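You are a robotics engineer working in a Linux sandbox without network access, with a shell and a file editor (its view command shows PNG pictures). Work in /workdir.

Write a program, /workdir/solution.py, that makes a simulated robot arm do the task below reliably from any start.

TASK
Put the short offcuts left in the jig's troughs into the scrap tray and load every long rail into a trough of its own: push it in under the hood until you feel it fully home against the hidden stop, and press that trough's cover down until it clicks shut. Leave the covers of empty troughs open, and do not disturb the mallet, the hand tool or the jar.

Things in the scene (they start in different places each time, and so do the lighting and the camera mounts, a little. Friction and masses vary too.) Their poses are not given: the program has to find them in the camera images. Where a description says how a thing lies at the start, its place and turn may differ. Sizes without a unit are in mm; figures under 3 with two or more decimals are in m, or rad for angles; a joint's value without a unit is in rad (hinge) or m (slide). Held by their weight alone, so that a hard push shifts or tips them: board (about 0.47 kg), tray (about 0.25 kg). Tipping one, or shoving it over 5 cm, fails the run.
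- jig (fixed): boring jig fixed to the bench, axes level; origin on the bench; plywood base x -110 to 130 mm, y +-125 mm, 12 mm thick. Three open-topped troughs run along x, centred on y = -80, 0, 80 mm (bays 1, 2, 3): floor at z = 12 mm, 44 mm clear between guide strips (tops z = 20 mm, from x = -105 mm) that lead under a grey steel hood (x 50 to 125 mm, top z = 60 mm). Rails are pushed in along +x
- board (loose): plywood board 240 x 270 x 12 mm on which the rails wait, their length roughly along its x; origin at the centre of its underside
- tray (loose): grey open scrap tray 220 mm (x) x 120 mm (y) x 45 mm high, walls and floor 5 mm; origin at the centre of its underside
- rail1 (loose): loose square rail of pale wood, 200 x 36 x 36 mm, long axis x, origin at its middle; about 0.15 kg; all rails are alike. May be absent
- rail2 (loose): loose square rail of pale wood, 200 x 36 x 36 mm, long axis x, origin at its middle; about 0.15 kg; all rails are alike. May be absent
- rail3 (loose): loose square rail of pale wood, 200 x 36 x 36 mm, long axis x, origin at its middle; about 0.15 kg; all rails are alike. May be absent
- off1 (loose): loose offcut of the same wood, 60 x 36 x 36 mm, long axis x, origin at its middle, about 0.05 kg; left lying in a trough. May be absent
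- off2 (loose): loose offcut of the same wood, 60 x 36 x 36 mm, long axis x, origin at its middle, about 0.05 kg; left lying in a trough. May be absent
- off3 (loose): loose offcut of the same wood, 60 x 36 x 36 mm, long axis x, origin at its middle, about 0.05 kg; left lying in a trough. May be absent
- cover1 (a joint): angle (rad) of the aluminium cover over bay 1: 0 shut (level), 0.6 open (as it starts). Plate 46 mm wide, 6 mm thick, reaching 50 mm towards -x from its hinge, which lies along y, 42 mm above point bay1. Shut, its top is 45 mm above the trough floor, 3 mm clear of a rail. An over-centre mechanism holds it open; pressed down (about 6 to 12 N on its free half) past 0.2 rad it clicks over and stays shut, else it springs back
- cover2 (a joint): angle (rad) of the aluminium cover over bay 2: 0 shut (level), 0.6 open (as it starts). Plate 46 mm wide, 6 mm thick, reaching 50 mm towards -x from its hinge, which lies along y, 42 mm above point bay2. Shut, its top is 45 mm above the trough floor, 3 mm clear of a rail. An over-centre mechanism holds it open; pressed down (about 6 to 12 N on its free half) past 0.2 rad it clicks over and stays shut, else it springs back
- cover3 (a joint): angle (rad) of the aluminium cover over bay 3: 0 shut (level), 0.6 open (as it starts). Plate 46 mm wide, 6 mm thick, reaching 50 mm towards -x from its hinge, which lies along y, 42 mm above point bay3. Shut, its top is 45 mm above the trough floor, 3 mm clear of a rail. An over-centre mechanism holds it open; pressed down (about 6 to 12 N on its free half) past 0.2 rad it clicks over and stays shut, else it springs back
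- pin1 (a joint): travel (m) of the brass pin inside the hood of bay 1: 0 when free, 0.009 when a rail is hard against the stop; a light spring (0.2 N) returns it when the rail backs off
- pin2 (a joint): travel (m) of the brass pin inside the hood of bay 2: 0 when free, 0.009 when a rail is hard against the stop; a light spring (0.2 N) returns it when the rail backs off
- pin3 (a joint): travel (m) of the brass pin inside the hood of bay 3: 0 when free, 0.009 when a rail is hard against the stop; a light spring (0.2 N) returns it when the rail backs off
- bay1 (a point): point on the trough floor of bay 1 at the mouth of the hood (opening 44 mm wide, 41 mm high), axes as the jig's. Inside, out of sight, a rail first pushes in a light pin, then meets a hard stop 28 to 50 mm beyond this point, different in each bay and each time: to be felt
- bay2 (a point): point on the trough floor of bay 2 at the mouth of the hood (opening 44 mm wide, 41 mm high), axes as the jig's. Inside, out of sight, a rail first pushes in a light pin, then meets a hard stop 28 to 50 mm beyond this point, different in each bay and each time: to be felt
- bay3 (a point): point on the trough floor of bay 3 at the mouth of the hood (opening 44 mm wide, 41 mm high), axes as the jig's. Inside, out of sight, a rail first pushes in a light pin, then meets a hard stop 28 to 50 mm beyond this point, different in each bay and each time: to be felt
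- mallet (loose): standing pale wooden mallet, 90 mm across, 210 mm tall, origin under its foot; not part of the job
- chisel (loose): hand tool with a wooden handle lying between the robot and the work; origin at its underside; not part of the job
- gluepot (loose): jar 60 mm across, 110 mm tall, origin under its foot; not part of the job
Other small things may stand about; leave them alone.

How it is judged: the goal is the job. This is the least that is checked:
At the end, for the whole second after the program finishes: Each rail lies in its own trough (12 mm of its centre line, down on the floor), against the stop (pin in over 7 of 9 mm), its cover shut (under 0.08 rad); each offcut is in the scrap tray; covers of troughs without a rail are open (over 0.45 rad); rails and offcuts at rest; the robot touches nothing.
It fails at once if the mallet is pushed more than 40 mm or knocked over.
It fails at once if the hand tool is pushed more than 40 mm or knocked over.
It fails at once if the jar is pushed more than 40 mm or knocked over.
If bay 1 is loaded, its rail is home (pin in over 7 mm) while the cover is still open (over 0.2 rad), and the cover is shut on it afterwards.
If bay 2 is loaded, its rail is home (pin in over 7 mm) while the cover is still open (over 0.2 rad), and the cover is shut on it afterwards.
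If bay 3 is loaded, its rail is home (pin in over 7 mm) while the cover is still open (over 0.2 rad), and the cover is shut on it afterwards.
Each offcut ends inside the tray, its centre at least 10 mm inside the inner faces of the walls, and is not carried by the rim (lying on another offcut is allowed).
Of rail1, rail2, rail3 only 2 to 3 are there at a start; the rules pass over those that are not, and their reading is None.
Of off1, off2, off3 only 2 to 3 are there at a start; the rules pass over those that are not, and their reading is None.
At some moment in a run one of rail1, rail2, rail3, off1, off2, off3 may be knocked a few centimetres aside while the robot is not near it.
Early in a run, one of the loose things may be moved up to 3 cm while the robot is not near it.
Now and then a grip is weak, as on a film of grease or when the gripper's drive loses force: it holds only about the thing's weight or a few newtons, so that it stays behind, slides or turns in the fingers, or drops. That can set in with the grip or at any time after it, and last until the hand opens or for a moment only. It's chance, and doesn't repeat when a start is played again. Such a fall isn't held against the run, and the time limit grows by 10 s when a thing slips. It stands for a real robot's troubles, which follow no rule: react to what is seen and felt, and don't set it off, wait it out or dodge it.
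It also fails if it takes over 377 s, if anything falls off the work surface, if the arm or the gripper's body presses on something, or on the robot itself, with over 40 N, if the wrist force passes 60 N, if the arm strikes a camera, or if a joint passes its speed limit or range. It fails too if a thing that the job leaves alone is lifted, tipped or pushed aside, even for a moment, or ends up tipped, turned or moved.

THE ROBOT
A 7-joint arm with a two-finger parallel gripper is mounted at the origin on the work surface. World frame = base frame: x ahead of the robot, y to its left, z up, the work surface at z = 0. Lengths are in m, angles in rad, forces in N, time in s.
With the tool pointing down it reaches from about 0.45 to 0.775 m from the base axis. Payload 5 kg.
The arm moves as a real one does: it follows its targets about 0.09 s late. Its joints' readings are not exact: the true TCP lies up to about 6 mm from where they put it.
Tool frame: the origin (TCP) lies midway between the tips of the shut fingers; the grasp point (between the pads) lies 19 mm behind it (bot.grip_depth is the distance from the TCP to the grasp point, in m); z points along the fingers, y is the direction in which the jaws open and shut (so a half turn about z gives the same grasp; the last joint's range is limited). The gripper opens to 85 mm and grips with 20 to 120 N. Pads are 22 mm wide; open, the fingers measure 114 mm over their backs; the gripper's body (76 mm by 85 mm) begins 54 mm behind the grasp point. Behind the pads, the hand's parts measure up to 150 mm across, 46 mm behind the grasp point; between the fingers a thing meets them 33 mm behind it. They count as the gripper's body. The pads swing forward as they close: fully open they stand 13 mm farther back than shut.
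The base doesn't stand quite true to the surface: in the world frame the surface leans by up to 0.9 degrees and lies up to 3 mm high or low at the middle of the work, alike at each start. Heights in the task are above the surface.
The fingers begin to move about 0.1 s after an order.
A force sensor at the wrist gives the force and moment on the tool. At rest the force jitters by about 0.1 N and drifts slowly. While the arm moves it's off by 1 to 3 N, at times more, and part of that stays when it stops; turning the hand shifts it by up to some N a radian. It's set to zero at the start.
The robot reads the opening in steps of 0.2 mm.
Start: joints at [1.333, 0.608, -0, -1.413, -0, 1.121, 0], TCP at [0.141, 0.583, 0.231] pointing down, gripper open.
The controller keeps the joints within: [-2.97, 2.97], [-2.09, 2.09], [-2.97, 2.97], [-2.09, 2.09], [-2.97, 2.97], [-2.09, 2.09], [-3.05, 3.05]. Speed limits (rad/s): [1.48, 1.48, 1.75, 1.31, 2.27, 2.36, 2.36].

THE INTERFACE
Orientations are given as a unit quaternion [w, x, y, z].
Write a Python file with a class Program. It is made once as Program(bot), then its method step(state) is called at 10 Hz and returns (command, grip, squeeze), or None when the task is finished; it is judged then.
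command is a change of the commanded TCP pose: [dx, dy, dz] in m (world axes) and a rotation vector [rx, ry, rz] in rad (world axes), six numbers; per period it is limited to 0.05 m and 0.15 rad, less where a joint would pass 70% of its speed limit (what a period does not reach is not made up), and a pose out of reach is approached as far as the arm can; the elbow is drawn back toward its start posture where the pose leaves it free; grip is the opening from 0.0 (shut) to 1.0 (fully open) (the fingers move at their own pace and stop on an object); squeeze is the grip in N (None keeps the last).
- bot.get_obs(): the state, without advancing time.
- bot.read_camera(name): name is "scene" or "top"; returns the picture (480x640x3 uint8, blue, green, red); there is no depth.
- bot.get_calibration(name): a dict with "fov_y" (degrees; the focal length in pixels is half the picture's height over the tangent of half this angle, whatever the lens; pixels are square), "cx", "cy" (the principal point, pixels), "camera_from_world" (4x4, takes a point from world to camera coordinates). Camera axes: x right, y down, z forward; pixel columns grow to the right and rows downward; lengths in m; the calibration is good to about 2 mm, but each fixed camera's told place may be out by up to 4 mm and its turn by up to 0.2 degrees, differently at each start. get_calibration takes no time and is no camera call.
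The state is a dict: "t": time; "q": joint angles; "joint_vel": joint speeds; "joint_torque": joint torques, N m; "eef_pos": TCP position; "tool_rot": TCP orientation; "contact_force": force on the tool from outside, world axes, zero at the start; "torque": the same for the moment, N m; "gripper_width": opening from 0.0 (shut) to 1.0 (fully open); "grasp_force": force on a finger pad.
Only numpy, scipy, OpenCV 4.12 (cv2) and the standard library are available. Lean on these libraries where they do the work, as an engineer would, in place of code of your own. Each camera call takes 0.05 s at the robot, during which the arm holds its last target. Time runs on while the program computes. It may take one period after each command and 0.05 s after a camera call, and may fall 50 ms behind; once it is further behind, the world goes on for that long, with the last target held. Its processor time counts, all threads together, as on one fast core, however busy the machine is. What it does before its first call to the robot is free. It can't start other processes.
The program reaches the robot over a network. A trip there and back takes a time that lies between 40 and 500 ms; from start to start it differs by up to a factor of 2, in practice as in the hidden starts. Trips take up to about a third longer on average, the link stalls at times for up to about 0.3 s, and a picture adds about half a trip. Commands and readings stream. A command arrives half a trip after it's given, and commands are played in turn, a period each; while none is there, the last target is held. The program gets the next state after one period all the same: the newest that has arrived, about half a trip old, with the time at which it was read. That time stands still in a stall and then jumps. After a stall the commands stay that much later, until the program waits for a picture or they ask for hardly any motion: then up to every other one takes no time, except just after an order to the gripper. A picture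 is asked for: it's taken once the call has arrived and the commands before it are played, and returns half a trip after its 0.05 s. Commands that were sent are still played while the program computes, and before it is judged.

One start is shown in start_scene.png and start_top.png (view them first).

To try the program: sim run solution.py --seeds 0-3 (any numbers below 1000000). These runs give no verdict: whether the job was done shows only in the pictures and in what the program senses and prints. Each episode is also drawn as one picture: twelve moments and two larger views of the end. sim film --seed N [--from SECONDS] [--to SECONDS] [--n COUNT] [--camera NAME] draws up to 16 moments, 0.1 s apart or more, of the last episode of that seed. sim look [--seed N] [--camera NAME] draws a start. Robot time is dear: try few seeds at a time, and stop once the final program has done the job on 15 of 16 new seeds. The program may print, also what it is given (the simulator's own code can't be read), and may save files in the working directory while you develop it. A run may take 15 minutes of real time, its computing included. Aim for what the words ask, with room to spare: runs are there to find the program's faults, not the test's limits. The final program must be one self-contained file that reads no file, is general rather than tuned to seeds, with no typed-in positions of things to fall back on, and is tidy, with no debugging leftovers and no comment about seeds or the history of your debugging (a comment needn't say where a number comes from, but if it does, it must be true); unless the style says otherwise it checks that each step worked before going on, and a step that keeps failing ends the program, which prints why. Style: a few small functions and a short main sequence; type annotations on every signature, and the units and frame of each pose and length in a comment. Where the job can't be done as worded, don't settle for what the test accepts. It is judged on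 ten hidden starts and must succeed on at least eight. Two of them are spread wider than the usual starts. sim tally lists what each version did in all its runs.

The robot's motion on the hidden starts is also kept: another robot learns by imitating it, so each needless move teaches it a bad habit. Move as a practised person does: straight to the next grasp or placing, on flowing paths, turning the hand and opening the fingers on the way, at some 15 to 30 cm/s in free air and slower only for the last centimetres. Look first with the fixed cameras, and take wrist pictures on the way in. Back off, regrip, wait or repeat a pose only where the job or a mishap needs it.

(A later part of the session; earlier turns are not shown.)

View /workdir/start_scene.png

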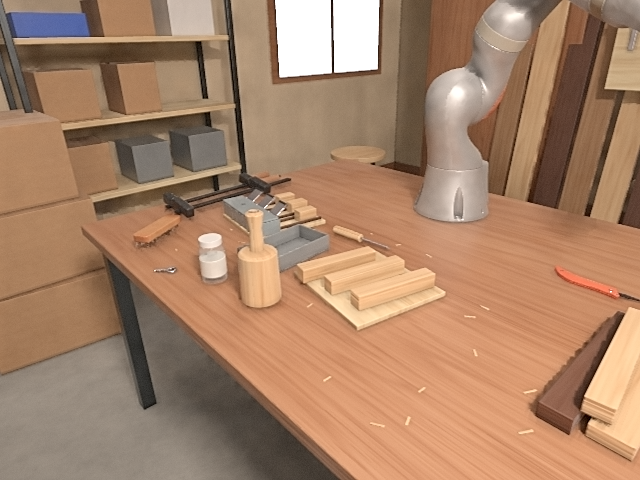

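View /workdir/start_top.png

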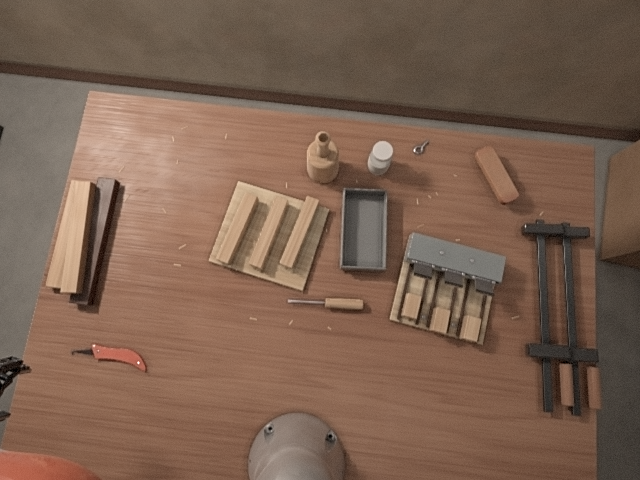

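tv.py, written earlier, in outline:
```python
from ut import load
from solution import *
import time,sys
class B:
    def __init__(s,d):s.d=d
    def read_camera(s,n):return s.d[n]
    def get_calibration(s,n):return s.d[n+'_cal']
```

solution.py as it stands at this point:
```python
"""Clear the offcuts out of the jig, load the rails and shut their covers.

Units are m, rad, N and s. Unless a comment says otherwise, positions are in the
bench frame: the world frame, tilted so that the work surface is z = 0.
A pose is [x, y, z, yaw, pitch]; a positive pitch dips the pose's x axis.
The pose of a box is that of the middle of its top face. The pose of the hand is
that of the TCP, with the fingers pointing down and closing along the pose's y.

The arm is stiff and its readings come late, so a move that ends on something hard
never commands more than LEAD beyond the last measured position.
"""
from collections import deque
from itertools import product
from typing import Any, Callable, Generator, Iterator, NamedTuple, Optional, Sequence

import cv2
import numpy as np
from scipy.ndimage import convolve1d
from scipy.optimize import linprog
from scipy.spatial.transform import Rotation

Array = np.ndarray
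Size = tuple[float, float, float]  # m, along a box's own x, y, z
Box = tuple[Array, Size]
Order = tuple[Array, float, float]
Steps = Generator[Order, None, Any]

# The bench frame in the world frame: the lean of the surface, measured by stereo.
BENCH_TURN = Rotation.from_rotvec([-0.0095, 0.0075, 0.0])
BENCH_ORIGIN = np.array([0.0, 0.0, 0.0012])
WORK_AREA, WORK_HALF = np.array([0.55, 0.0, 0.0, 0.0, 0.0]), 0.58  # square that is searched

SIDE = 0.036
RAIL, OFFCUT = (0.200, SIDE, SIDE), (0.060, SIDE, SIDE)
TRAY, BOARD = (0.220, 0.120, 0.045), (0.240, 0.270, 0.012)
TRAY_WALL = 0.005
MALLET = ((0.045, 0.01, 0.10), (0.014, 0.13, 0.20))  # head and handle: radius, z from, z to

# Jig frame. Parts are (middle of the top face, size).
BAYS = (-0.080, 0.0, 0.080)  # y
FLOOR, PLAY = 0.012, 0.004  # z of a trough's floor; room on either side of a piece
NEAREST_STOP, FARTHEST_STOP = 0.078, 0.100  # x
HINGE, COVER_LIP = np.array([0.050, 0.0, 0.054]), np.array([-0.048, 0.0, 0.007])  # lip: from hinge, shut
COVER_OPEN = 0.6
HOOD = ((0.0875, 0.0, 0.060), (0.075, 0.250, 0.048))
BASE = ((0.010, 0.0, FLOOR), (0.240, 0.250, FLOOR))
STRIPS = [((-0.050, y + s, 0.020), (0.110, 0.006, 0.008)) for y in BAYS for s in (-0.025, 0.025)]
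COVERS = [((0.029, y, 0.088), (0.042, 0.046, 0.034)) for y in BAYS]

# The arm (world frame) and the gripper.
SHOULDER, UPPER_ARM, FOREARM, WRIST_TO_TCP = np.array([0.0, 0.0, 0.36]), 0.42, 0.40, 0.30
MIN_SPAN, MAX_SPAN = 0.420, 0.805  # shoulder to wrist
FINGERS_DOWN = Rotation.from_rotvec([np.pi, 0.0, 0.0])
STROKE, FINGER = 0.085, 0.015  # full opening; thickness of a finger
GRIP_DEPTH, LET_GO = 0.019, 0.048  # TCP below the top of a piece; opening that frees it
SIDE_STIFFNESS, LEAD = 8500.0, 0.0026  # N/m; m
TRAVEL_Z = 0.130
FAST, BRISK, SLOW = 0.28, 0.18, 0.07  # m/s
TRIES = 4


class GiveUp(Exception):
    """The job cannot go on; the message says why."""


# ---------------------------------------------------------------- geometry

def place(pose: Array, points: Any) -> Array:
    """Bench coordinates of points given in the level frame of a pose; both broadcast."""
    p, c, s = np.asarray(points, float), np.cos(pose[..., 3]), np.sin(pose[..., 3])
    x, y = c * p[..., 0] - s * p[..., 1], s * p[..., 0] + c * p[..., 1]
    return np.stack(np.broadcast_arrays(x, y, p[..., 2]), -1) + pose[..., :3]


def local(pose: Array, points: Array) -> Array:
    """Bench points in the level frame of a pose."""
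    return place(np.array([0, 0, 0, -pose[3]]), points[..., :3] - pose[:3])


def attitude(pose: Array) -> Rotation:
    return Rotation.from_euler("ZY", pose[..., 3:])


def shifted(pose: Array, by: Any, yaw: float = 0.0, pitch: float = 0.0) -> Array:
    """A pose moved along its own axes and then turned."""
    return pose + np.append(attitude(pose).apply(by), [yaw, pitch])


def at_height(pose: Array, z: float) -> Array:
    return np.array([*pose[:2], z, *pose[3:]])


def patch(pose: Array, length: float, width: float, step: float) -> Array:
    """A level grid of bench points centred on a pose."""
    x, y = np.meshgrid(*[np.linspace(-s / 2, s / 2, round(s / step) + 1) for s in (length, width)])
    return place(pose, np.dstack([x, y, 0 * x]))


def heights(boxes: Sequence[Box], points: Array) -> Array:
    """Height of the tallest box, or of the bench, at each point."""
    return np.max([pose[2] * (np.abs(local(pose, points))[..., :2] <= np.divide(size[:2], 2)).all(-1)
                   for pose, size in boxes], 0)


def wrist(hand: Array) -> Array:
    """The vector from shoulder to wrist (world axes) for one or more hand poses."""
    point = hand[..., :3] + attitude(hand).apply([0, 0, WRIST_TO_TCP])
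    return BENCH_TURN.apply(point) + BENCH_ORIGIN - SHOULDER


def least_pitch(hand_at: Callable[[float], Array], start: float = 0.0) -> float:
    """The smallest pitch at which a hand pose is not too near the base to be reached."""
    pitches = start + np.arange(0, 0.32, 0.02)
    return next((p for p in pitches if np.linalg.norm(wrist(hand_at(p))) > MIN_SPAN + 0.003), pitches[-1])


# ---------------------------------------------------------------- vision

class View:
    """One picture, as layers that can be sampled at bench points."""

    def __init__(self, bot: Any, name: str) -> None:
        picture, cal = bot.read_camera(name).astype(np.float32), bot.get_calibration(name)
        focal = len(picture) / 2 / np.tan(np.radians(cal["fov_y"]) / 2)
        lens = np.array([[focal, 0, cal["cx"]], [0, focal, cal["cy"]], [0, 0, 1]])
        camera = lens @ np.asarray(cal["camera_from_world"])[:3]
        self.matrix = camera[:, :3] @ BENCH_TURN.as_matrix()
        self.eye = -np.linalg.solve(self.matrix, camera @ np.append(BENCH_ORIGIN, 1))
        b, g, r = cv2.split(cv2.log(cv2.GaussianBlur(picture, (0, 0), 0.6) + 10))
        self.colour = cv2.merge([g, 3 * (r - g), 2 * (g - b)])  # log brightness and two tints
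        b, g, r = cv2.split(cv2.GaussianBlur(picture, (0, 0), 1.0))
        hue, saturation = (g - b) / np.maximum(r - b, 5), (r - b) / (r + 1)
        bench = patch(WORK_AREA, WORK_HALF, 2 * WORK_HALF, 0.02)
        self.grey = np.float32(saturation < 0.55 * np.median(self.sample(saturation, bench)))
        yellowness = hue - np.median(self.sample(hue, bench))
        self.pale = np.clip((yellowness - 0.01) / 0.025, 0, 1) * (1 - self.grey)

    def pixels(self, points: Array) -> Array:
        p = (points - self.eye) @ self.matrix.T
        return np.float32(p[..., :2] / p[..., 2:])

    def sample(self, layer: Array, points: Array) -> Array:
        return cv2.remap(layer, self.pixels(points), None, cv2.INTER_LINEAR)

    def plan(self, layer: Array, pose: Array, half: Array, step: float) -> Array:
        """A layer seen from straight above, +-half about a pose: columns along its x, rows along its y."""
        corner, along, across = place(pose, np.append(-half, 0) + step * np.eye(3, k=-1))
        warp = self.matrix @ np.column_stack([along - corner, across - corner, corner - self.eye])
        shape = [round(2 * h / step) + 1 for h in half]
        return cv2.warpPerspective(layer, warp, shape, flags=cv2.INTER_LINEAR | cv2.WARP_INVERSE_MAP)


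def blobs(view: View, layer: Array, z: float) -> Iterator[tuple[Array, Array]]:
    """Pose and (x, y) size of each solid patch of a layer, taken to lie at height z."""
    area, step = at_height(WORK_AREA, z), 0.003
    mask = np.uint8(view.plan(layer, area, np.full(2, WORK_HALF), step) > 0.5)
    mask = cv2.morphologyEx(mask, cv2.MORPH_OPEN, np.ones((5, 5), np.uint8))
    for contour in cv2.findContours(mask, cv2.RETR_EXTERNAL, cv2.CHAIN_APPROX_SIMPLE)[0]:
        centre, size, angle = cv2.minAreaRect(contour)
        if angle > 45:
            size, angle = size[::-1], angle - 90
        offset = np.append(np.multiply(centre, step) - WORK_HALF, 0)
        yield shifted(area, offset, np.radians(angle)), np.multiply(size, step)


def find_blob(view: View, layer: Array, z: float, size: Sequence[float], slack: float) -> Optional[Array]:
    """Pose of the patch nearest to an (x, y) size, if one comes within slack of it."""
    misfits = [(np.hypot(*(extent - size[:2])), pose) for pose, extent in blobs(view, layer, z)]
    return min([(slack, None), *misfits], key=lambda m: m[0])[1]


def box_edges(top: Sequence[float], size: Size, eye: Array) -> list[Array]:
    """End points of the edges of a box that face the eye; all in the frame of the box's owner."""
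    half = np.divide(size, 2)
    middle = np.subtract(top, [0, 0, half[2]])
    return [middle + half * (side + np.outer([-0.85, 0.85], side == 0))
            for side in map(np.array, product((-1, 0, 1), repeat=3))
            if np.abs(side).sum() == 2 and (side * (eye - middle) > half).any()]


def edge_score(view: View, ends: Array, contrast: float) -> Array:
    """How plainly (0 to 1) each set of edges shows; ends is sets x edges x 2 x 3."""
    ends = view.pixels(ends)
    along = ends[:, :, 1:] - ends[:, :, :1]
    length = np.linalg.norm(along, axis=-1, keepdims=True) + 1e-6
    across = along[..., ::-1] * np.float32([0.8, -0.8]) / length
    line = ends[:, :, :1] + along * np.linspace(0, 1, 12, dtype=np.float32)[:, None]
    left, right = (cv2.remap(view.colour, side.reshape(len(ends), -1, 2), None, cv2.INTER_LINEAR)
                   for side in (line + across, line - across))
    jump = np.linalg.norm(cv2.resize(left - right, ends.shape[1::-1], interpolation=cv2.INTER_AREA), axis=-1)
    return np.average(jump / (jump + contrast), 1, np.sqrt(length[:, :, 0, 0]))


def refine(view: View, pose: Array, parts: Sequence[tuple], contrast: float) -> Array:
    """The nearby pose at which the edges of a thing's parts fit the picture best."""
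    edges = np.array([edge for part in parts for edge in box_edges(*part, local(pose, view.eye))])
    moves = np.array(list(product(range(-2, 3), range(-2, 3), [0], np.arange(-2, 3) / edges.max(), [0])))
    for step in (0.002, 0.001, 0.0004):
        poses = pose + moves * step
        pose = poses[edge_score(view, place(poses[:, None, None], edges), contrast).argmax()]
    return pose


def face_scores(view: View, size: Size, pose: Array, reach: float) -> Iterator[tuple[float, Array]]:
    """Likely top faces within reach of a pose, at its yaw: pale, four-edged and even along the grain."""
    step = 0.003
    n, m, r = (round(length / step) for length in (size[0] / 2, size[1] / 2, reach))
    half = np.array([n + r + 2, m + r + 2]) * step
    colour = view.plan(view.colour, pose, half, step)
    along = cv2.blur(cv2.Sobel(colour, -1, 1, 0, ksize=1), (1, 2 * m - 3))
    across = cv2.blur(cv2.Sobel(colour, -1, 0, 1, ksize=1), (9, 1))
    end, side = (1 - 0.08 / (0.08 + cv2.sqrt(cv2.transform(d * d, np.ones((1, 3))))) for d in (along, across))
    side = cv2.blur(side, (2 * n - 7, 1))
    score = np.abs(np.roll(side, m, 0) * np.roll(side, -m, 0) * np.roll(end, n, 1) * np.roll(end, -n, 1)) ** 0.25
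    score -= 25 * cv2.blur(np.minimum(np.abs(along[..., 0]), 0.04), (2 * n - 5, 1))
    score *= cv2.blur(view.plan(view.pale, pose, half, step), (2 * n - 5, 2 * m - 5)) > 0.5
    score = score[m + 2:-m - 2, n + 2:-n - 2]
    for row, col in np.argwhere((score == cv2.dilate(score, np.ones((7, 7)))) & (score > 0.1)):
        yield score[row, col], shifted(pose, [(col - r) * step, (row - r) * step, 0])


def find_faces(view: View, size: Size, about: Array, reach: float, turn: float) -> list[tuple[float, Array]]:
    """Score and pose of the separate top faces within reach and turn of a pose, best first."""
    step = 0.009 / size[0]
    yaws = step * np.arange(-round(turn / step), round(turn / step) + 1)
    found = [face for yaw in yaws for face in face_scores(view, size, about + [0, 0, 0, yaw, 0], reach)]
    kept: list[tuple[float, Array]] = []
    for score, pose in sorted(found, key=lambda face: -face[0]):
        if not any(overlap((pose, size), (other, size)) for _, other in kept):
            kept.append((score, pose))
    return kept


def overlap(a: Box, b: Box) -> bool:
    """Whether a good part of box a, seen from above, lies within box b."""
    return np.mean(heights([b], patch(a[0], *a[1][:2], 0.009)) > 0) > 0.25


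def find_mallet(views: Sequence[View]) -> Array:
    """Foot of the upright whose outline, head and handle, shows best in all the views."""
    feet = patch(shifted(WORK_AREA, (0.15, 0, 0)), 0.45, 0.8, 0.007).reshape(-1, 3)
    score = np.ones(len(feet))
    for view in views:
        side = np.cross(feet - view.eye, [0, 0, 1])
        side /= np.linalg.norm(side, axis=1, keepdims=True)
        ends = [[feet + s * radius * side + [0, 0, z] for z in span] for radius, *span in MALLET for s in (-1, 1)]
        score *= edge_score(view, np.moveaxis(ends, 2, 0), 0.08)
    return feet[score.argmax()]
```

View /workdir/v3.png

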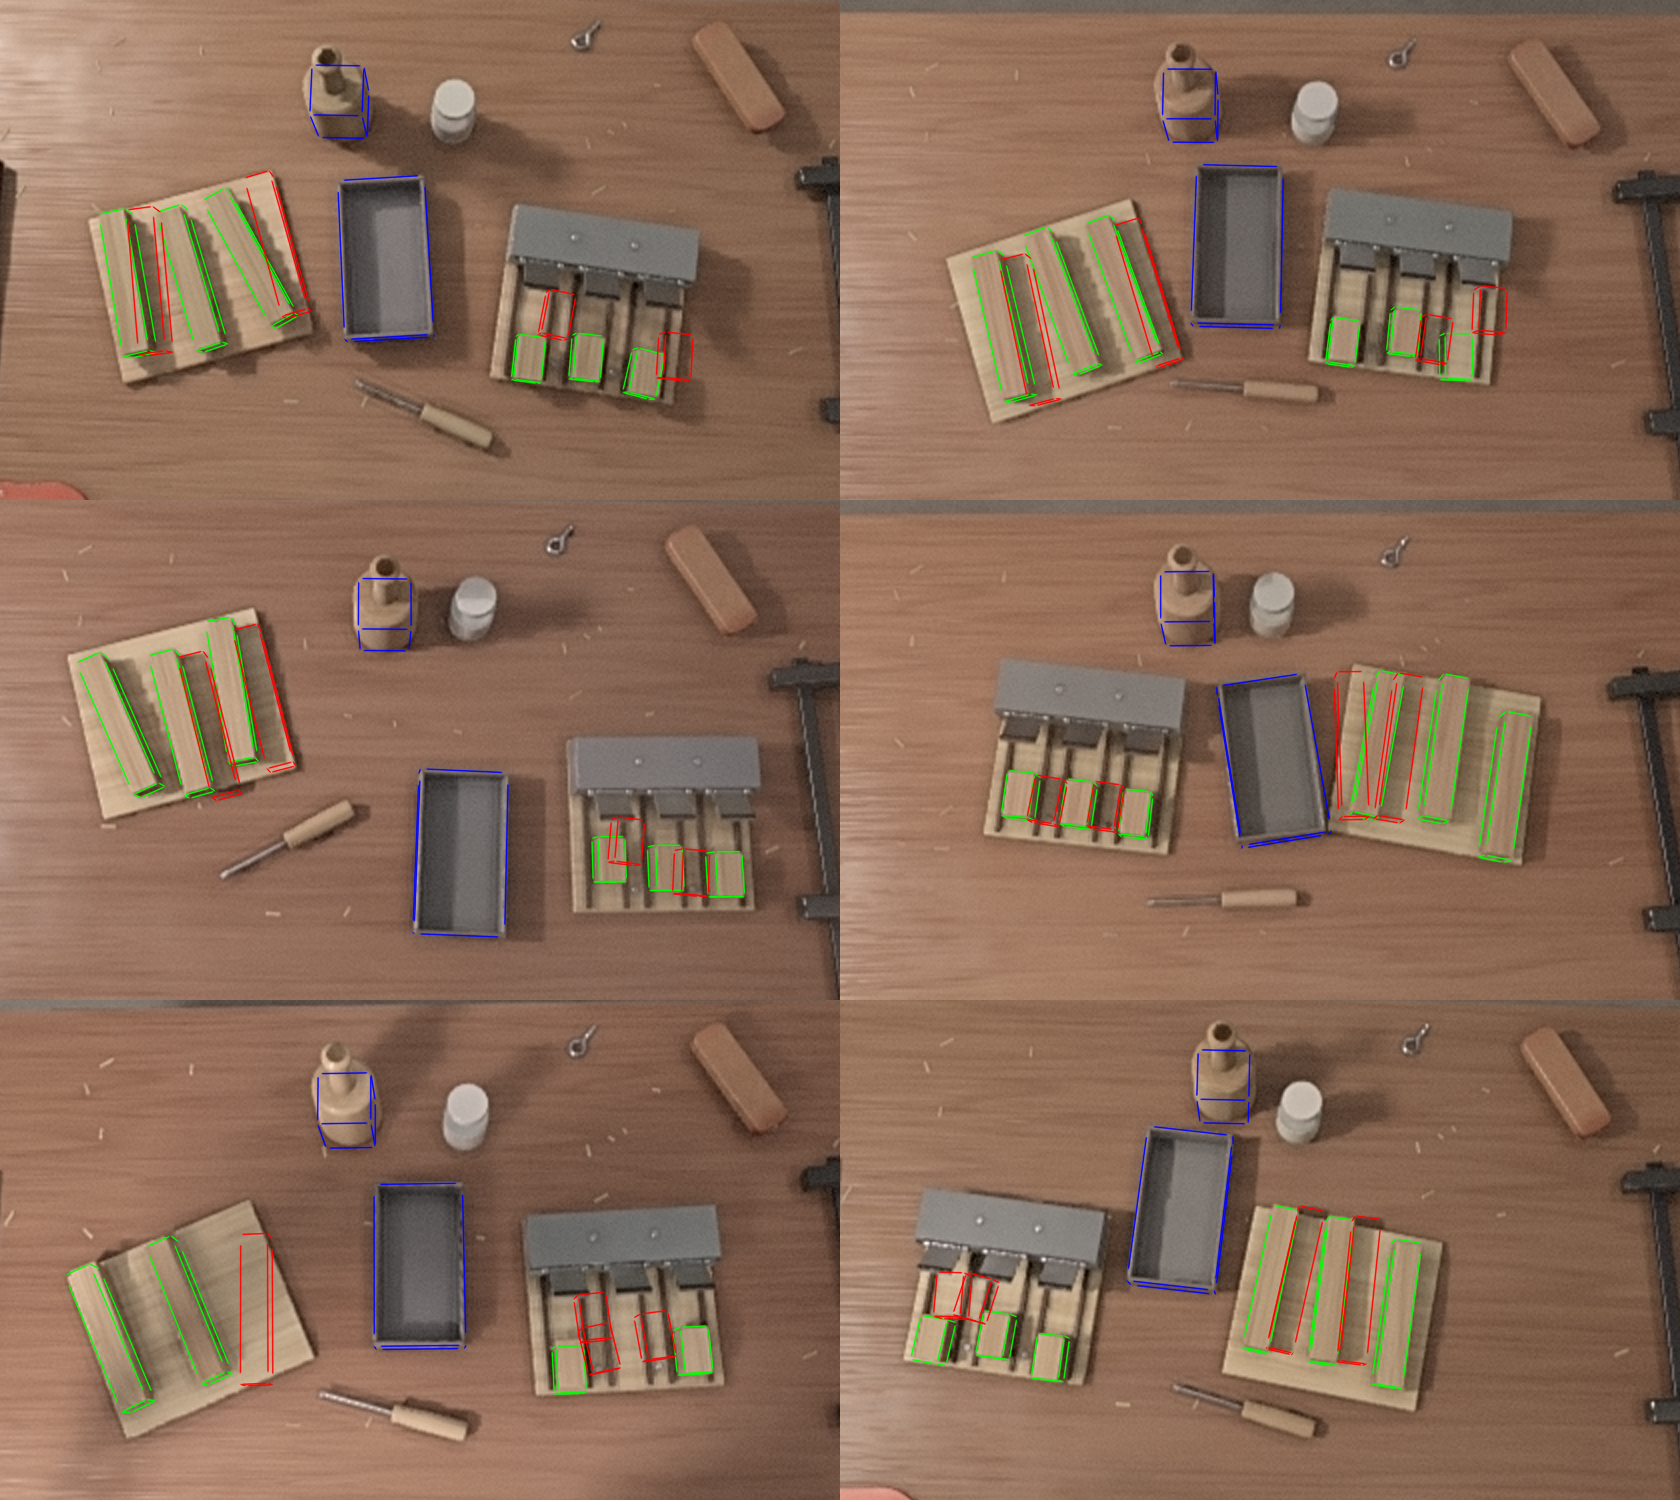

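```bash
cd /workdir; cat > tv3.py <<'E'
from tv import *
NO[16]=3;NO[19]=2
for i in range(24):
    d=load(i);top=View(B(d),'top')
    jig=shifted(find_blob(top,top.grey,.06,(.11,.255),.04),(-.073,0,-.06));jig=refine(top,jig,[HOOD,BASE],.3)
    board=find_blob(top,top.pale,.012,BOARD,.3);ref=None
    for size,area,half,turns,N in((RAIL,at_height(board,.048),.14,.9,NR[i]),(OFFCUT,shifted(jig,(-.05,0,.048)),.11,.3,NO[i])):
        K=find_faces(top,size,area,half,turns);R=[];ref=None
        for s,p in K[:8]:
            a=top.sample(top.colour,patch(p,size[0]-.018,.021,.003)).mean(0)
            if ref is None:ref=a.mean(0)
            al=np.minimum(np.abs(a[3:,0]-a[:-3,0]),.03).mean();dc=a.mean(0)-ref
            v=s-25*al-1.0*abs(dc[1])-.5*abs(dc[0])
            R.append((v,f'[{v:.2f} s{s:.2f} r{al*1e3:.0f} b{dc[0]:+.2f} t{dc[1]:+.2f}]'))
        R.sort(reverse=True);print(i,'RO'[size==OFFCUT],R[N-1][1],'|',*[r[1] for r in R[N:N+2]])
E
python3 tv3.py
```

```text
0 R [0.41 s0.56 r4 b-0.03 t+0.03] | [-0.36 s0.29 r18 b-0.26 t-0.06] [-0.36 s0.16 r18 b-0.02 t-0.05]
0 O [0.46 s0.59 r3 b-0.03 t+0.03] | [-0.09 s0.43 r12 b+0.06 t-0.18] [-0.23 s0.32 r15 b-0.05 t-0.15]
1 R [0.42 s0.56 r2 b+0.05 t-0.05] | [-0.36 s0.13 r12 b+0.05 t-0.16] [-0.41 s0.22 r19 b+0.02 t-0.14]
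1 O [0.08 s0.49 r15 b-0.02 t-0.03] | [-0.39 s0.31 r13 b-0.43 t+0.16] [-0.42 s0.28 r21 b-0.01 t-0.17]
2 R [0.39 s0.53 r4 b+0.03 t-0.02] | [-0.25 s0.18 r14 b-0.12 t-0.03] [-0.31 s0.14 r11 b+0.11 t-0.13]
2 O [0.57 s0.67 r3 b+0.01 t+0.02] | [0.13 s0.55 r10 b+0.08 t-0.14] [-0.31 s0.24 r18 b+0.02 t-0.08]
3 R [0.43 s0.56 r4 b-0.03 t+0.01] | [-0.41 s0.39 r17 b-0.58 t+0.09] [-0.52 s0.32 r20 b-0.62 t+0.02]
3 O [0.46 s0.68 r6 b-0.04 t+0.03] | [-0.19 s0.25 r14 b-0.09 t-0.06] [-0.28 s0.36 r16 b-0.45 t+0.02]
4 R [0.33 s0.49 r5 b+0.02 t+0.01] | [-0.41 s0.23 r19 b-0.19 t-0.08] [-0.45 s0.24 r18 b+0.14 t-0.16]
4 O [0.54 s0.69 r3 b+0.06 t-0.04] | [-0.23 s0.17 r12 b-0.09 t+0.05] [-0.25 s0.29 r13 b+0.09 t-0.18]
5 R [0.34 s0.47 r5 b-0.02 t-0.00] | [-0.26 s0.13 r12 b+0.06 t-0.06] [-0.48 s0.26 r19 b-0.49 t+0.02]
5 O [0.61 s0.71 r4 b-0.00 t-0.01] | [-0.13 s0.38 r18 b-0.01 t-0.05] [-0.21 s0.32 r18 b-0.02 t-0.06]
6 R [0.28 s0.56 r8 b-0.08 t+0.05] | [-0.42 s0.16 r17 b-0.24 t+0.04]
6 O [0.51 s0.69 r5 b+0.10 t-0.02] | [-0.44 s0.29 r20 b-0.44 t-0.00] [-0.53 s0.21 r21 b-0.31 t-0.06]
7 R [0.37 s0.60 r3 b+0.11 t-0.09] | [-0.28 s0.17 r14 b-0.10 t+0.05] [-0.46 s0.26 r20 b-0.41 t-0.02]
7 O [0.41 s0.61 r5 b+0.03 t-0.06] | [-0.14 s0.40 r16 b+0.03 t-0.14] [-0.14 s0.42 r13 b-0.41 t+0.04]
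8 R [0.27 s0.54 r4 b-0.11 t+0.12] | [-0.53 s0.26 r20 b-0.46 t+0.06]
8 O [0.62 s0.74 r3 b-0.04 t+0.03] | [-0.24 s0.30 r16 b-0.13 t-0.07] [-0.24 s0.40 r17 b-0.44 t+0.01]
9 R [0.49 s0.61 r4 b-0.00 t-0.02] | [-0.54 s0.15 r17 b+0.11 t-0.20] [-0.56 s0.24 r21 b-0.31 t-0.11]
9 O [0.49 s0.65 r5 b+0.04 t-0.02] | [-0.19 s0.25 r14 b-0.10 t-0.03] [-0.35 s0.26 r16 b-0.41 t+0.02]
10 R [0.36 s0.53 r6 b+0.00 t+0.02] | [-0.26 s0.35 r18 b-0.30 t+0.01] [-0.37 s0.12 r18 b+0.00 t-0.04]
10 O [0.51 s0.66 r4 b+0.04 t-0.01] | [-0.25 s0.32 r18 b-0.06 t-0.08] [-0.28 s0.28 r18 b-0.08 t-0.06]
11 R [0.48 s0.62 r4 b-0.03 t+0.02] | [-0.59 s0.12 r20 b-0.20 t+0.12] [-0.72 s0.11 r20 b-0.57 t+0.04]
11 O [0.56 s0.70 r4 b+0.04 t-0.02] | [-0.05 s0.36 r7 b+0.04 t-0.20] [-0.15 s0.33 r12 b-0.22 t-0.07]
12 R [0.36 s0.49 r3 b+0.02 t-0.03] | [-0.39 s0.14 r16 b+0.02 t-0.11] [-0.40 s0.28 r20 b-0.16 t-0.09]
12 O [0.49 s0.67 r5 b+0.01 t-0.04] | [-0.13 s0.27 r7 b-0.26 t-0.09] [-0.30 s0.33 r16 b-0.34 t-0.05]
13 R [0.29 s0.39 r3 b-0.03 t+0.01] | [-0.17 s0.13 r11 b-0.05 t-0.00] [-0.40 s0.13 r20 b-0.02 t-0.03]
13 O [0.49 s0.68 r6 b-0.02 t+0.04] | [-0.32 s0.25 r16 b-0.28 t+0.03] [-0.36 s0.23 r15 b-0.33 t+0.05]
14 R [0.51 s0.65 r5 b+0.01 t+0.00] | [-0.56 s0.26 r21 b-0.55 t+0.01] [-0.65 s0.25 r20 b-0.59 t+0.09]
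14 O [0.39 s0.60 r7 b-0.05 t+0.02] | [-0.50 s0.20 r18 b-0.42 t+0.04] [-0.69 s0.19 r23 b-0.53 t+0.03]
15 R [0.46 s0.55 r3 b-0.01 t-0.00] | [-0.37 s0.17 r18 b+0.05 t-0.07] [-0.42 s0.20 r19 b-0.25 t-0.03]
15 O [0.49 s0.64 r6 b+0.01 t-0.00] | [-0.09 s0.36 r17 b-0.03 t-0.01] [-0.13 s0.38 r18 b-0.10 t-0.01]
16 R [0.42 s0.57 r5 b-0.01 t+0.02] | [-0.30 s0.14 r14 b+0.02 t-0.08] [-0.30 s0.16 r12 b+0.10 t-0.12]
16 O [0.46 s0.66 r7 b+0.01 t+0.01] | [-0.31 s0.27 r16 b-0.32 t+0.02] [-0.38 s0.24 r15 b-0.38 t+0.04]
17 R [0.50 s0.64 r5 b-0.05 t+0.00] | [-0.33 s0.16 r16 b-0.12 t-0.02] [-0.34 s0.20 r19 b-0.05 t-0.05]
17 O [0.41 s0.64 r7 b+0.04 t-0.03] | [-0.22 s0.41 r15 b-0.44 t+0.04] [-0.44 s0.26 r23 b-0.06 t-0.10]
18 R [0.37 s0.48 r4 b-0.03 t+0.00] | [-0.38 s0.22 r20 b-0.13 t+0.04] [-0.95 s0.15 r23 b-0.60 t+0.21]
18 O [0.39 s0.65 r9 b-0.02 t+0.02] | [-0.22 s0.35 r13 b-0.29 t+0.09] [-0.45 s0.20 r14 b-0.29 t+0.16]
19 R [0.41 s0.55 r5 b-0.03 t+0.01] | [-0.27 s0.38 r17 b-0.42 t+0.01] [-0.40 s0.29 r18 b-0.35 t-0.07]
19 O [0.50 s0.62 r3 b-0.05 t+0.03] | [-0.01 s0.46 r11 b+0.06 t-0.16] [-0.32 s0.31 r15 b-0.39 t+0.06]
20 R [0.41 s0.51 r3 b+0.01 t+0.02] | [-0.54 s0.22 r22 b-0.41 t+0.02] [-0.72 s0.23 r23 b-0.53 t+0.12]
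20 O [0.34 s0.49 r3 b-0.05 t+0.04] | [-0.33 s0.27 r18 b-0.25 t-0.03] [-0.45 s0.21 r20 b-0.21 t-0.05]
21 R [0.45 s0.58 r4 b-0.05 t+0.02] | [-0.36 s0.15 r18 b+0.01 t-0.07] [-0.49 s0.19 r19 b-0.24 t-0.08]
21 O [0.53 s0.68 r4 b-0.05 t+0.03] | [-0.29 s0.20 r14 b-0.14 t+0.06] [-0.41 s0.18 r15 b-0.39 t+0.03]
22 R [-0.28 s0.28 r16 b-0.19 t+0.07] | [-0.36 s0.13 r16 b-0.03 t-0.08]
22 O [0.28 s0.54 r8 b+0.01 t+0.05] | [-0.27 s0.23 r17 b+0.03 t-0.07] [-0.40 s0.36 r21 b-0.40 t+0.02]
23 R [0.40 s0.53 r3 b+0.04 t-0.03] | [-0.38 s0.23 r18 b-0.27 t-0.01] [-0.43 s0.11 r12 b-0.16 t+0.15]
23 O [0.36 s0.56 r6 b-0.03 t+0.03] | [-0.20 s0.34 r18 b-0.15 t-0.03] [-0.24 s0.38 r19 b+0.09 t-0.09]
```

```bash
cd /workdir; python3 - <<'E'
from tv import *
O=[]
for i in (22,1,2):
    d=load(i);top=View(B(d),'top');sc=View(B(d),'scene')
    jig=shifted(find_blob(top,top.grey,.06,(.11,.255),.04),(-.073,0,-.012));board=find_blob(top,top.pale,.048,BOARD,.3)
    p=board if i==22 else jig
    O.append(np.vstack([v.plan(d[n],p,np.array([.15,.15]),.0005) for v,n in((top,'top'),(sc,'scene'))]))
    if i==22:
        F=[f for y in np.arange(-.2,.2,.045) for f in face_scores(top,RAIL,p+[0,0,0,y,0],.14)]
        for s,q in sorted(F,key=lambda f:-f[0]):print(round(s,2),local(p,q),q[3]-p[3])
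cv2.imwrite('a.png',cv2.convertScaleAbs(np.hstack(O),alpha=1.3,beta=-40))
E
```

View /workdir/a.png

```text
0.41 [0.018 0.111 0.   ] 0.02499999999999991
0.38 [0.017 0.111 0.   ] -0.020000000000000073
0.36 [0.019 0.113 0.   ] 0.0699999999999999
0.33 [0.019 0.11  0.   ] -0.06500000000000006
0.32 [0.017 0.114 0.   ] 0.11499999999999988
0.28 [0.015 0.002 0.   ] -0.06500000000000006
0.28 [0.018 0.107 0.   ] -0.11000000000000004
0.26 [0.015 0.003 0.   ] -0.020000000000000073
0.25 [0.018 0.115 0.   ] 0.15999999999999992
0.21 [0.016 0.004 0.   ] -0.11000000000000004
0.21 [0.015 0.006 0.   ] 0.02499999999999991
0.2 [0.016 0.093 0.   ] 0.02499999999999991
0.18 [0.019 0.103 0.   ] -0.15500000000000003
0.18 [0.015 0.007 0.   ] 0.0699999999999999
0.17 [0.01  0.093 0.   ] -0.2
0.15 [0.015 0.001 0.   ] -0.15500000000000003
0.14 [0.009 0.001 0.   ] 0.15999999999999992
0.13 [0.015 0.005 0.   ] 0.11499999999999988
0.13 [-0.019  0.105  0.   ] -0.11000000000000004
0.13 [ 0.011 -0.005  0.   ] -0.2
0.11 [0.049 0.111 0.   ] -0.06500000000000006
0.11 [-0.002  0.124  0.   ] 0.11499999999999988
0.1 [0.024 0.092 0.   ] 0.0699999999999999
```

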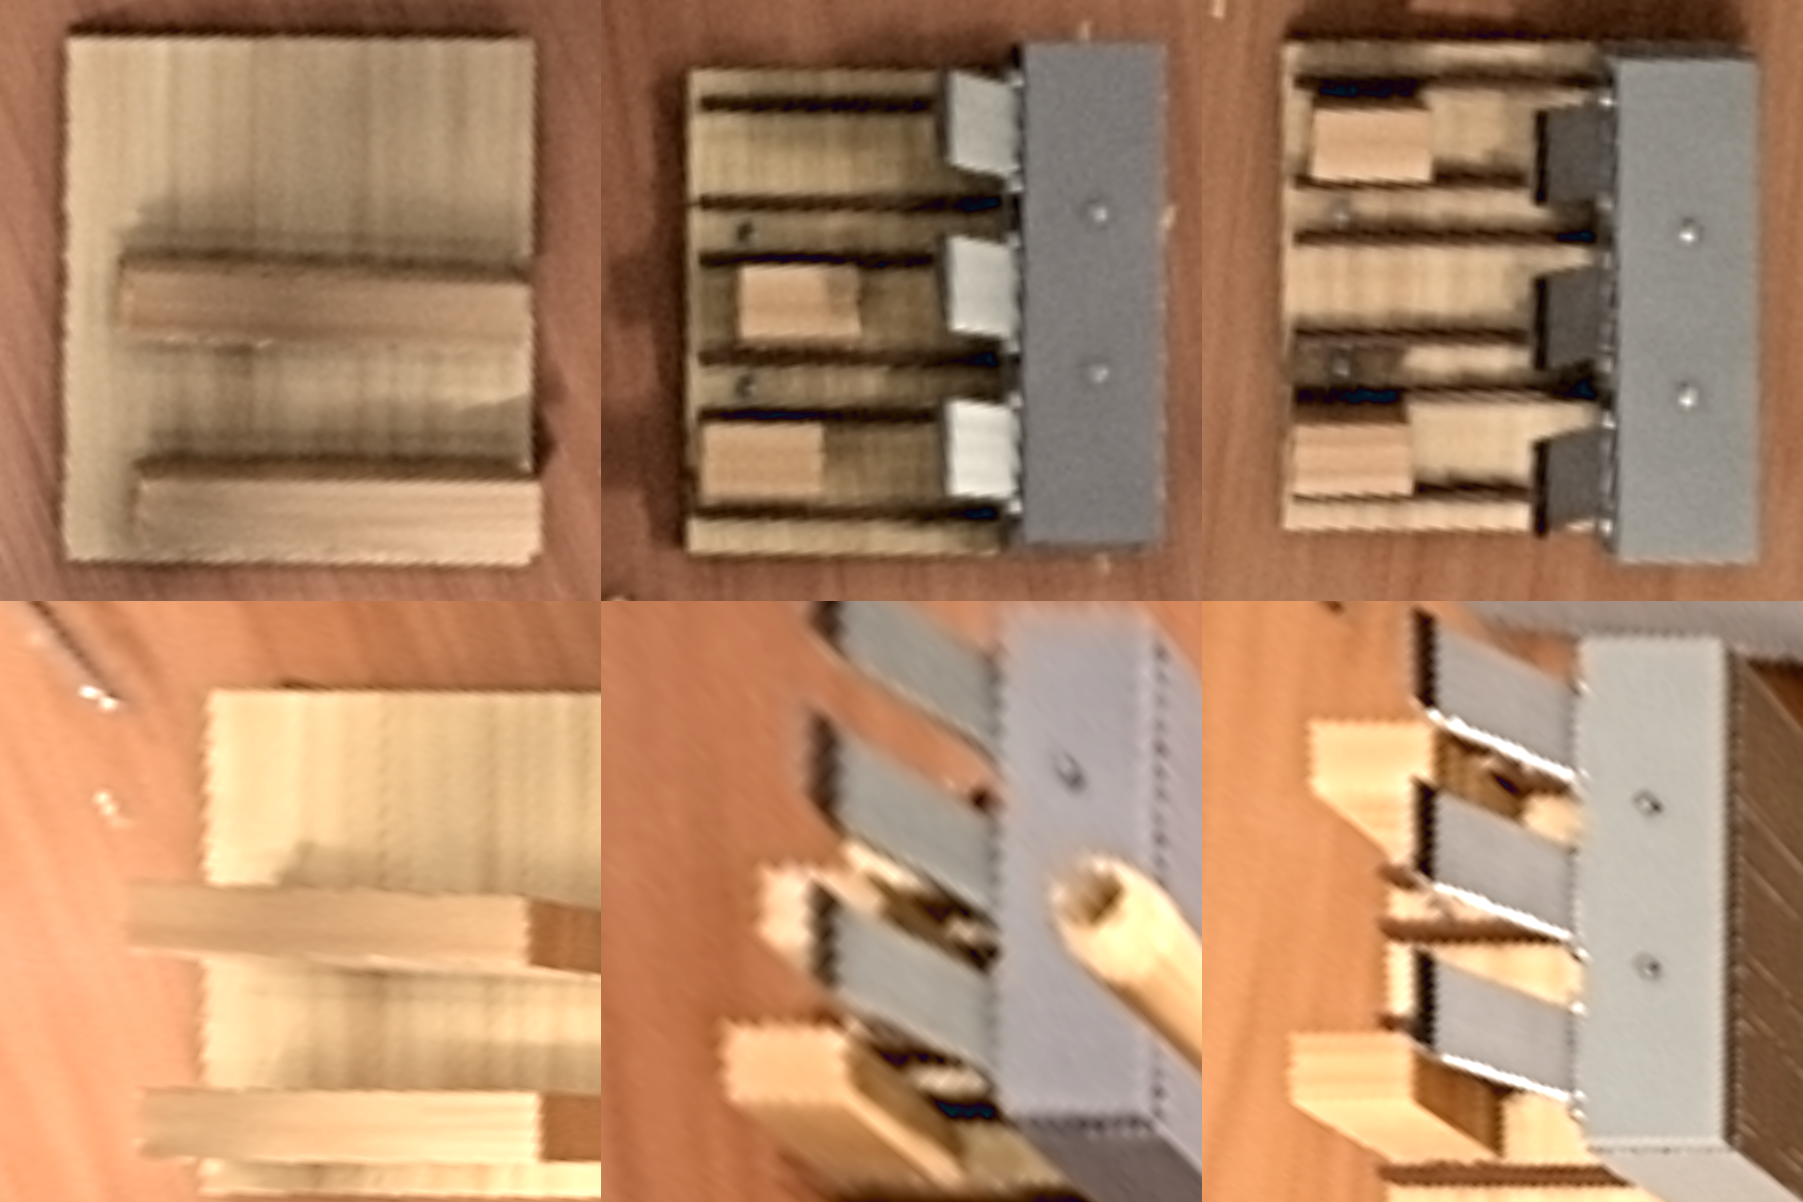

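```bash
cd /workdir; python3 - <<'E'
s=open('solution.py').read()
s=s.replace("ksize=1), (9, 1))","ksize=1), (15, 1))").replace("(2 * n - 7, 1))","(2 * n - 15, 1))")
s=s.replace("score -= 25 * cv2.blur(np.minimum(np.abs(along[..., 0]), 0.04), (2 * n - 5, 1))","ripple = np.abs(cv2.Sobel(along[..., 0], -1, 1, 0, ksize=1))  # plywood's grain runs crosswise\n    score -= 40 * cv2.blur(np.minimum(ripple, 0.03), (2 * n - 7, 1))")
s=s.replace("(score > 0.1)","(score > 0)")
open('solution.py','w').write(s)
s=open('tv3.py').read()
s=s.replace("np.minimum(np.abs(a[3:,0]-a[:-3,0]),.03).mean()","np.median(np.abs(a[4:,0]+a[:-4,0]-2*a[2:-2,0]))").replace("v=s-25*al-1.0*abs(dc[1])-.5*abs(dc[0])","v=s+1.0*min(dc[1],0)-.4*abs(dc[0])")
open('tv3.py','w').write(s)
E
python3 tv3.py
```

```text
0 R [0.43 s0.44 r4 b-0.03 t+0.03] |
0 O [0.45 s0.46 r3 b-0.02 t+0.03] | [-0.01 s0.14 r9 b-0.01 t-0.15] [-0.03 s0.16 r13 b+0.04 t-0.17]
1 R [0.42 s0.50 r2 b+0.05 t-0.05] | [-0.14 s0.01 r7 b+0.03 t-0.14] [-0.15 s0.01 r6 b-0.09 t-0.12]
1 O [0.25 s0.29 r9 b-0.01 t-0.03] | [-0.06 s0.13 r14 b-0.09 t-0.15] [-0.08 s0.13 r11 b-0.40 t-0.06]
2 R [0.34 s0.38 r5 b+0.03 t-0.03] | [-0.03 s0.05 r7 b-0.12 t-0.03] [-0.15 s0.01 r6 b+0.11 t-0.13]
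2 O [0.61 s0.61 r3 b+0.01 t+0.02] | [0.19 s0.36 r5 b+0.07 t-0.14] [0.05 s0.11 r9 b-0.16 t+0.03]
3 R [0.49 s0.53 r2 b+0.05 t-0.03] | [-0.03 s0.09 r10 b-0.29 t+0.03] [-0.07 s0.15 r16 b-0.55 t+0.09]
3 O [0.65 s0.66 r3 b-0.04 t+0.03] | [0.06 s0.19 r11 b-0.33 t+0.02] [-0.05 s0.03 r11 b-0.05 t-0.06]
4 R [0.38 s0.39 r5 b+0.01 t+0.01] |
4 O [0.55 s0.61 r5 b+0.06 t-0.04] | [-0.06 s0.10 r25 b+0.02 t-0.16] [-0.12 s0.08 r19 b+0.06 t-0.18]
5 R [0.37 s0.38 r5 b-0.02 t-0.00] | [-0.02 s0.06 r5 b+0.06 t-0.06] [-0.20 s0.03 r13 b-0.55 t+0.05]
5 O [0.67 s0.68 r4 b-0.01 t-0.01] | [0.15 s0.20 r13 b-0.02 t-0.05] [0.14 s0.29 r24 b-0.37 t+0.05]
6 R [0.48 s0.52 r4 b-0.08 t+0.05] |
6 O [0.53 s0.59 r5 b+0.10 t-0.02] | [-0.19 s0.06 r15 b-0.61 t+0.08]
7 R [0.42 s0.55 r3 b+0.11 t-0.09] | [-0.01 s0.03 r8 b-0.11 t+0.06] [-0.02 s0.16 r17 b-0.45 t+0.08]
7 O [0.51 s0.52 r5 b-0.00 t-0.02] | [0.17 s0.27 r4 b-0.00 t-0.09] [-0.05 s0.12 r9 b-0.44 t+0.08]
8 R [0.38 s0.42 r5 b-0.11 t+0.12] |
8 O [0.62 s0.63 r5 b-0.04 t+0.03] | [0.04 s0.16 r10 b-0.13 t-0.07] [0.00 s0.18 r14 b-0.44 t+0.01]
9 R [0.52 s0.54 r3 b-0.00 t-0.02] | [-0.04 s0.03 r7 b-0.04 t-0.05]
9 O [0.60 s0.63 r3 b+0.04 t-0.01] | [-0.02 s0.19 r7 b-0.19 t-0.13] [-0.03 s0.07 r32 b-0.18 t-0.02]
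10 R [0.43 s0.43 r4 b-0.00 t+0.03] |
10 O [0.52 s0.55 r3 b+0.04 t-0.01] | [-0.02 s0.14 r16 b-0.38 t-0.01] [-0.05 s0.25 r17 b-0.75 t+0.13]
11 R [0.54 s0.55 r3 b-0.03 t+0.02] |
11 O [0.60 s0.64 r2 b+0.04 t-0.02] | [0.05 s0.27 r6 b+0.04 t-0.20] [0.04 s0.25 r8 b+0.02 t-0.20]
12 R [0.38 s0.42 r3 b+0.01 t-0.03] | [-0.06 s0.00 r9 b-0.06 t-0.03] [-0.14 s0.01 r27 b-0.12 t-0.10]
12 O [0.52 s0.53 r6 b-0.02 t+0.04] | [-0.02 s0.14 r11 b-0.24 t-0.06] [-0.11 s0.04 r21 b-0.36 t-0.01]
13 R [0.28 s0.30 r3 b-0.03 t+0.01] | [-0.13 s0.07 r14 b-0.49 t+0.16] [-0.14 s0.04 r15 b-0.45 t+0.06]
13 O [0.58 s0.62 r4 b+0.02 t-0.04] | [-0.00 s0.12 r12 b-0.30 t+0.04]
14 R [0.57 s0.57 r4 b+0.01 t+0.00] |
14 O [0.50 s0.53 r6 b-0.08 t+0.04] |
15 R [0.42 s0.42 r4 b-0.01 t-0.00] |
15 O [0.58 s0.59 r3 b+0.01 t-0.00] | [0.10 s0.12 r17 b-0.03 t-0.01] [0.08 s0.14 r16 b-0.06 t-0.03]
16 R [0.48 s0.50 r5 b+0.01 t-0.02] | [-0.12 s0.06 r6 b+0.11 t-0.13] [-0.14 s0.01 r7 b+0.09 t-0.12]
16 O [0.61 s0.63 r4 b+0.00 t-0.02] | [0.08 s0.15 r21 b-0.19 t+0.02] [-0.02 s0.12 r14 b-0.29 t-0.02]
17 R [0.55 s0.57 r4 b-0.05 t+0.00] | [0.03 s0.10 r8 b-0.19 t+0.09] [-0.04 s0.03 r9 b-0.12 t-0.02]
17 O [0.58 s0.62 r2 b+0.02 t-0.04] | [0.17 s0.29 r7 b-0.06 t-0.10] [-0.01 s0.17 r8 b-0.46 t+0.05]
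18 R [0.36 s0.38 r4 b-0.03 t+0.00] |
18 O [0.53 s0.54 r4 b+0.02 t+0.00] | [0.07 s0.19 r21 b-0.29 t+0.09] [0.01 s0.05 r15 b-0.11 t+0.07]
19 R [0.46 s0.47 r4 b-0.03 t+0.01] | [-0.02 s0.08 r11 b-0.15 t-0.04]
19 O [0.45 s0.47 r4 b-0.04 t+0.03] | [0.11 s0.29 r8 b+0.06 t-0.16] [-0.25 s0.02 r30 b-0.67 t-0.00]
20 R [0.43 s0.44 r3 b+0.01 t+0.02] |
20 O [0.41 s0.43 r2 b-0.05 t+0.04] | [-0.04 s0.02 r24 b-0.15 t+0.01] [-0.14 s0.00 r14 b-0.29 t-0.03]
21 R [0.45 s0.46 r5 b-0.05 t+0.02] |
21 O [0.56 s0.57 r3 b-0.04 t+0.00] | [-0.15 s0.03 r17 b-0.33 t-0.04] [-0.18 s0.09 r11 b-0.66 t+0.08]
22 R [0.25 s0.32 r6 b-0.17 t+0.07] | [-0.06 s0.05 r8 b-0.12 t-0.06] [-0.10 s0.01 r8 b-0.15 t-0.05]
22 O [0.58 s0.59 r3 b+0.01 t+0.05] | [0.03 s0.14 r11 b-0.27 t+0.01] [-0.09 s0.07 r17 b-0.41 t+0.04]
23 R [0.38 s0.43 r4 b+0.04 t-0.03] |
23 O [0.54 s0.55 r2 b-0.03 t+0.03] | [0.08 s0.17 r11 b-0.20 t-0.01] [0.02 s0.16 r12 b+0.09 t-0.10]
```

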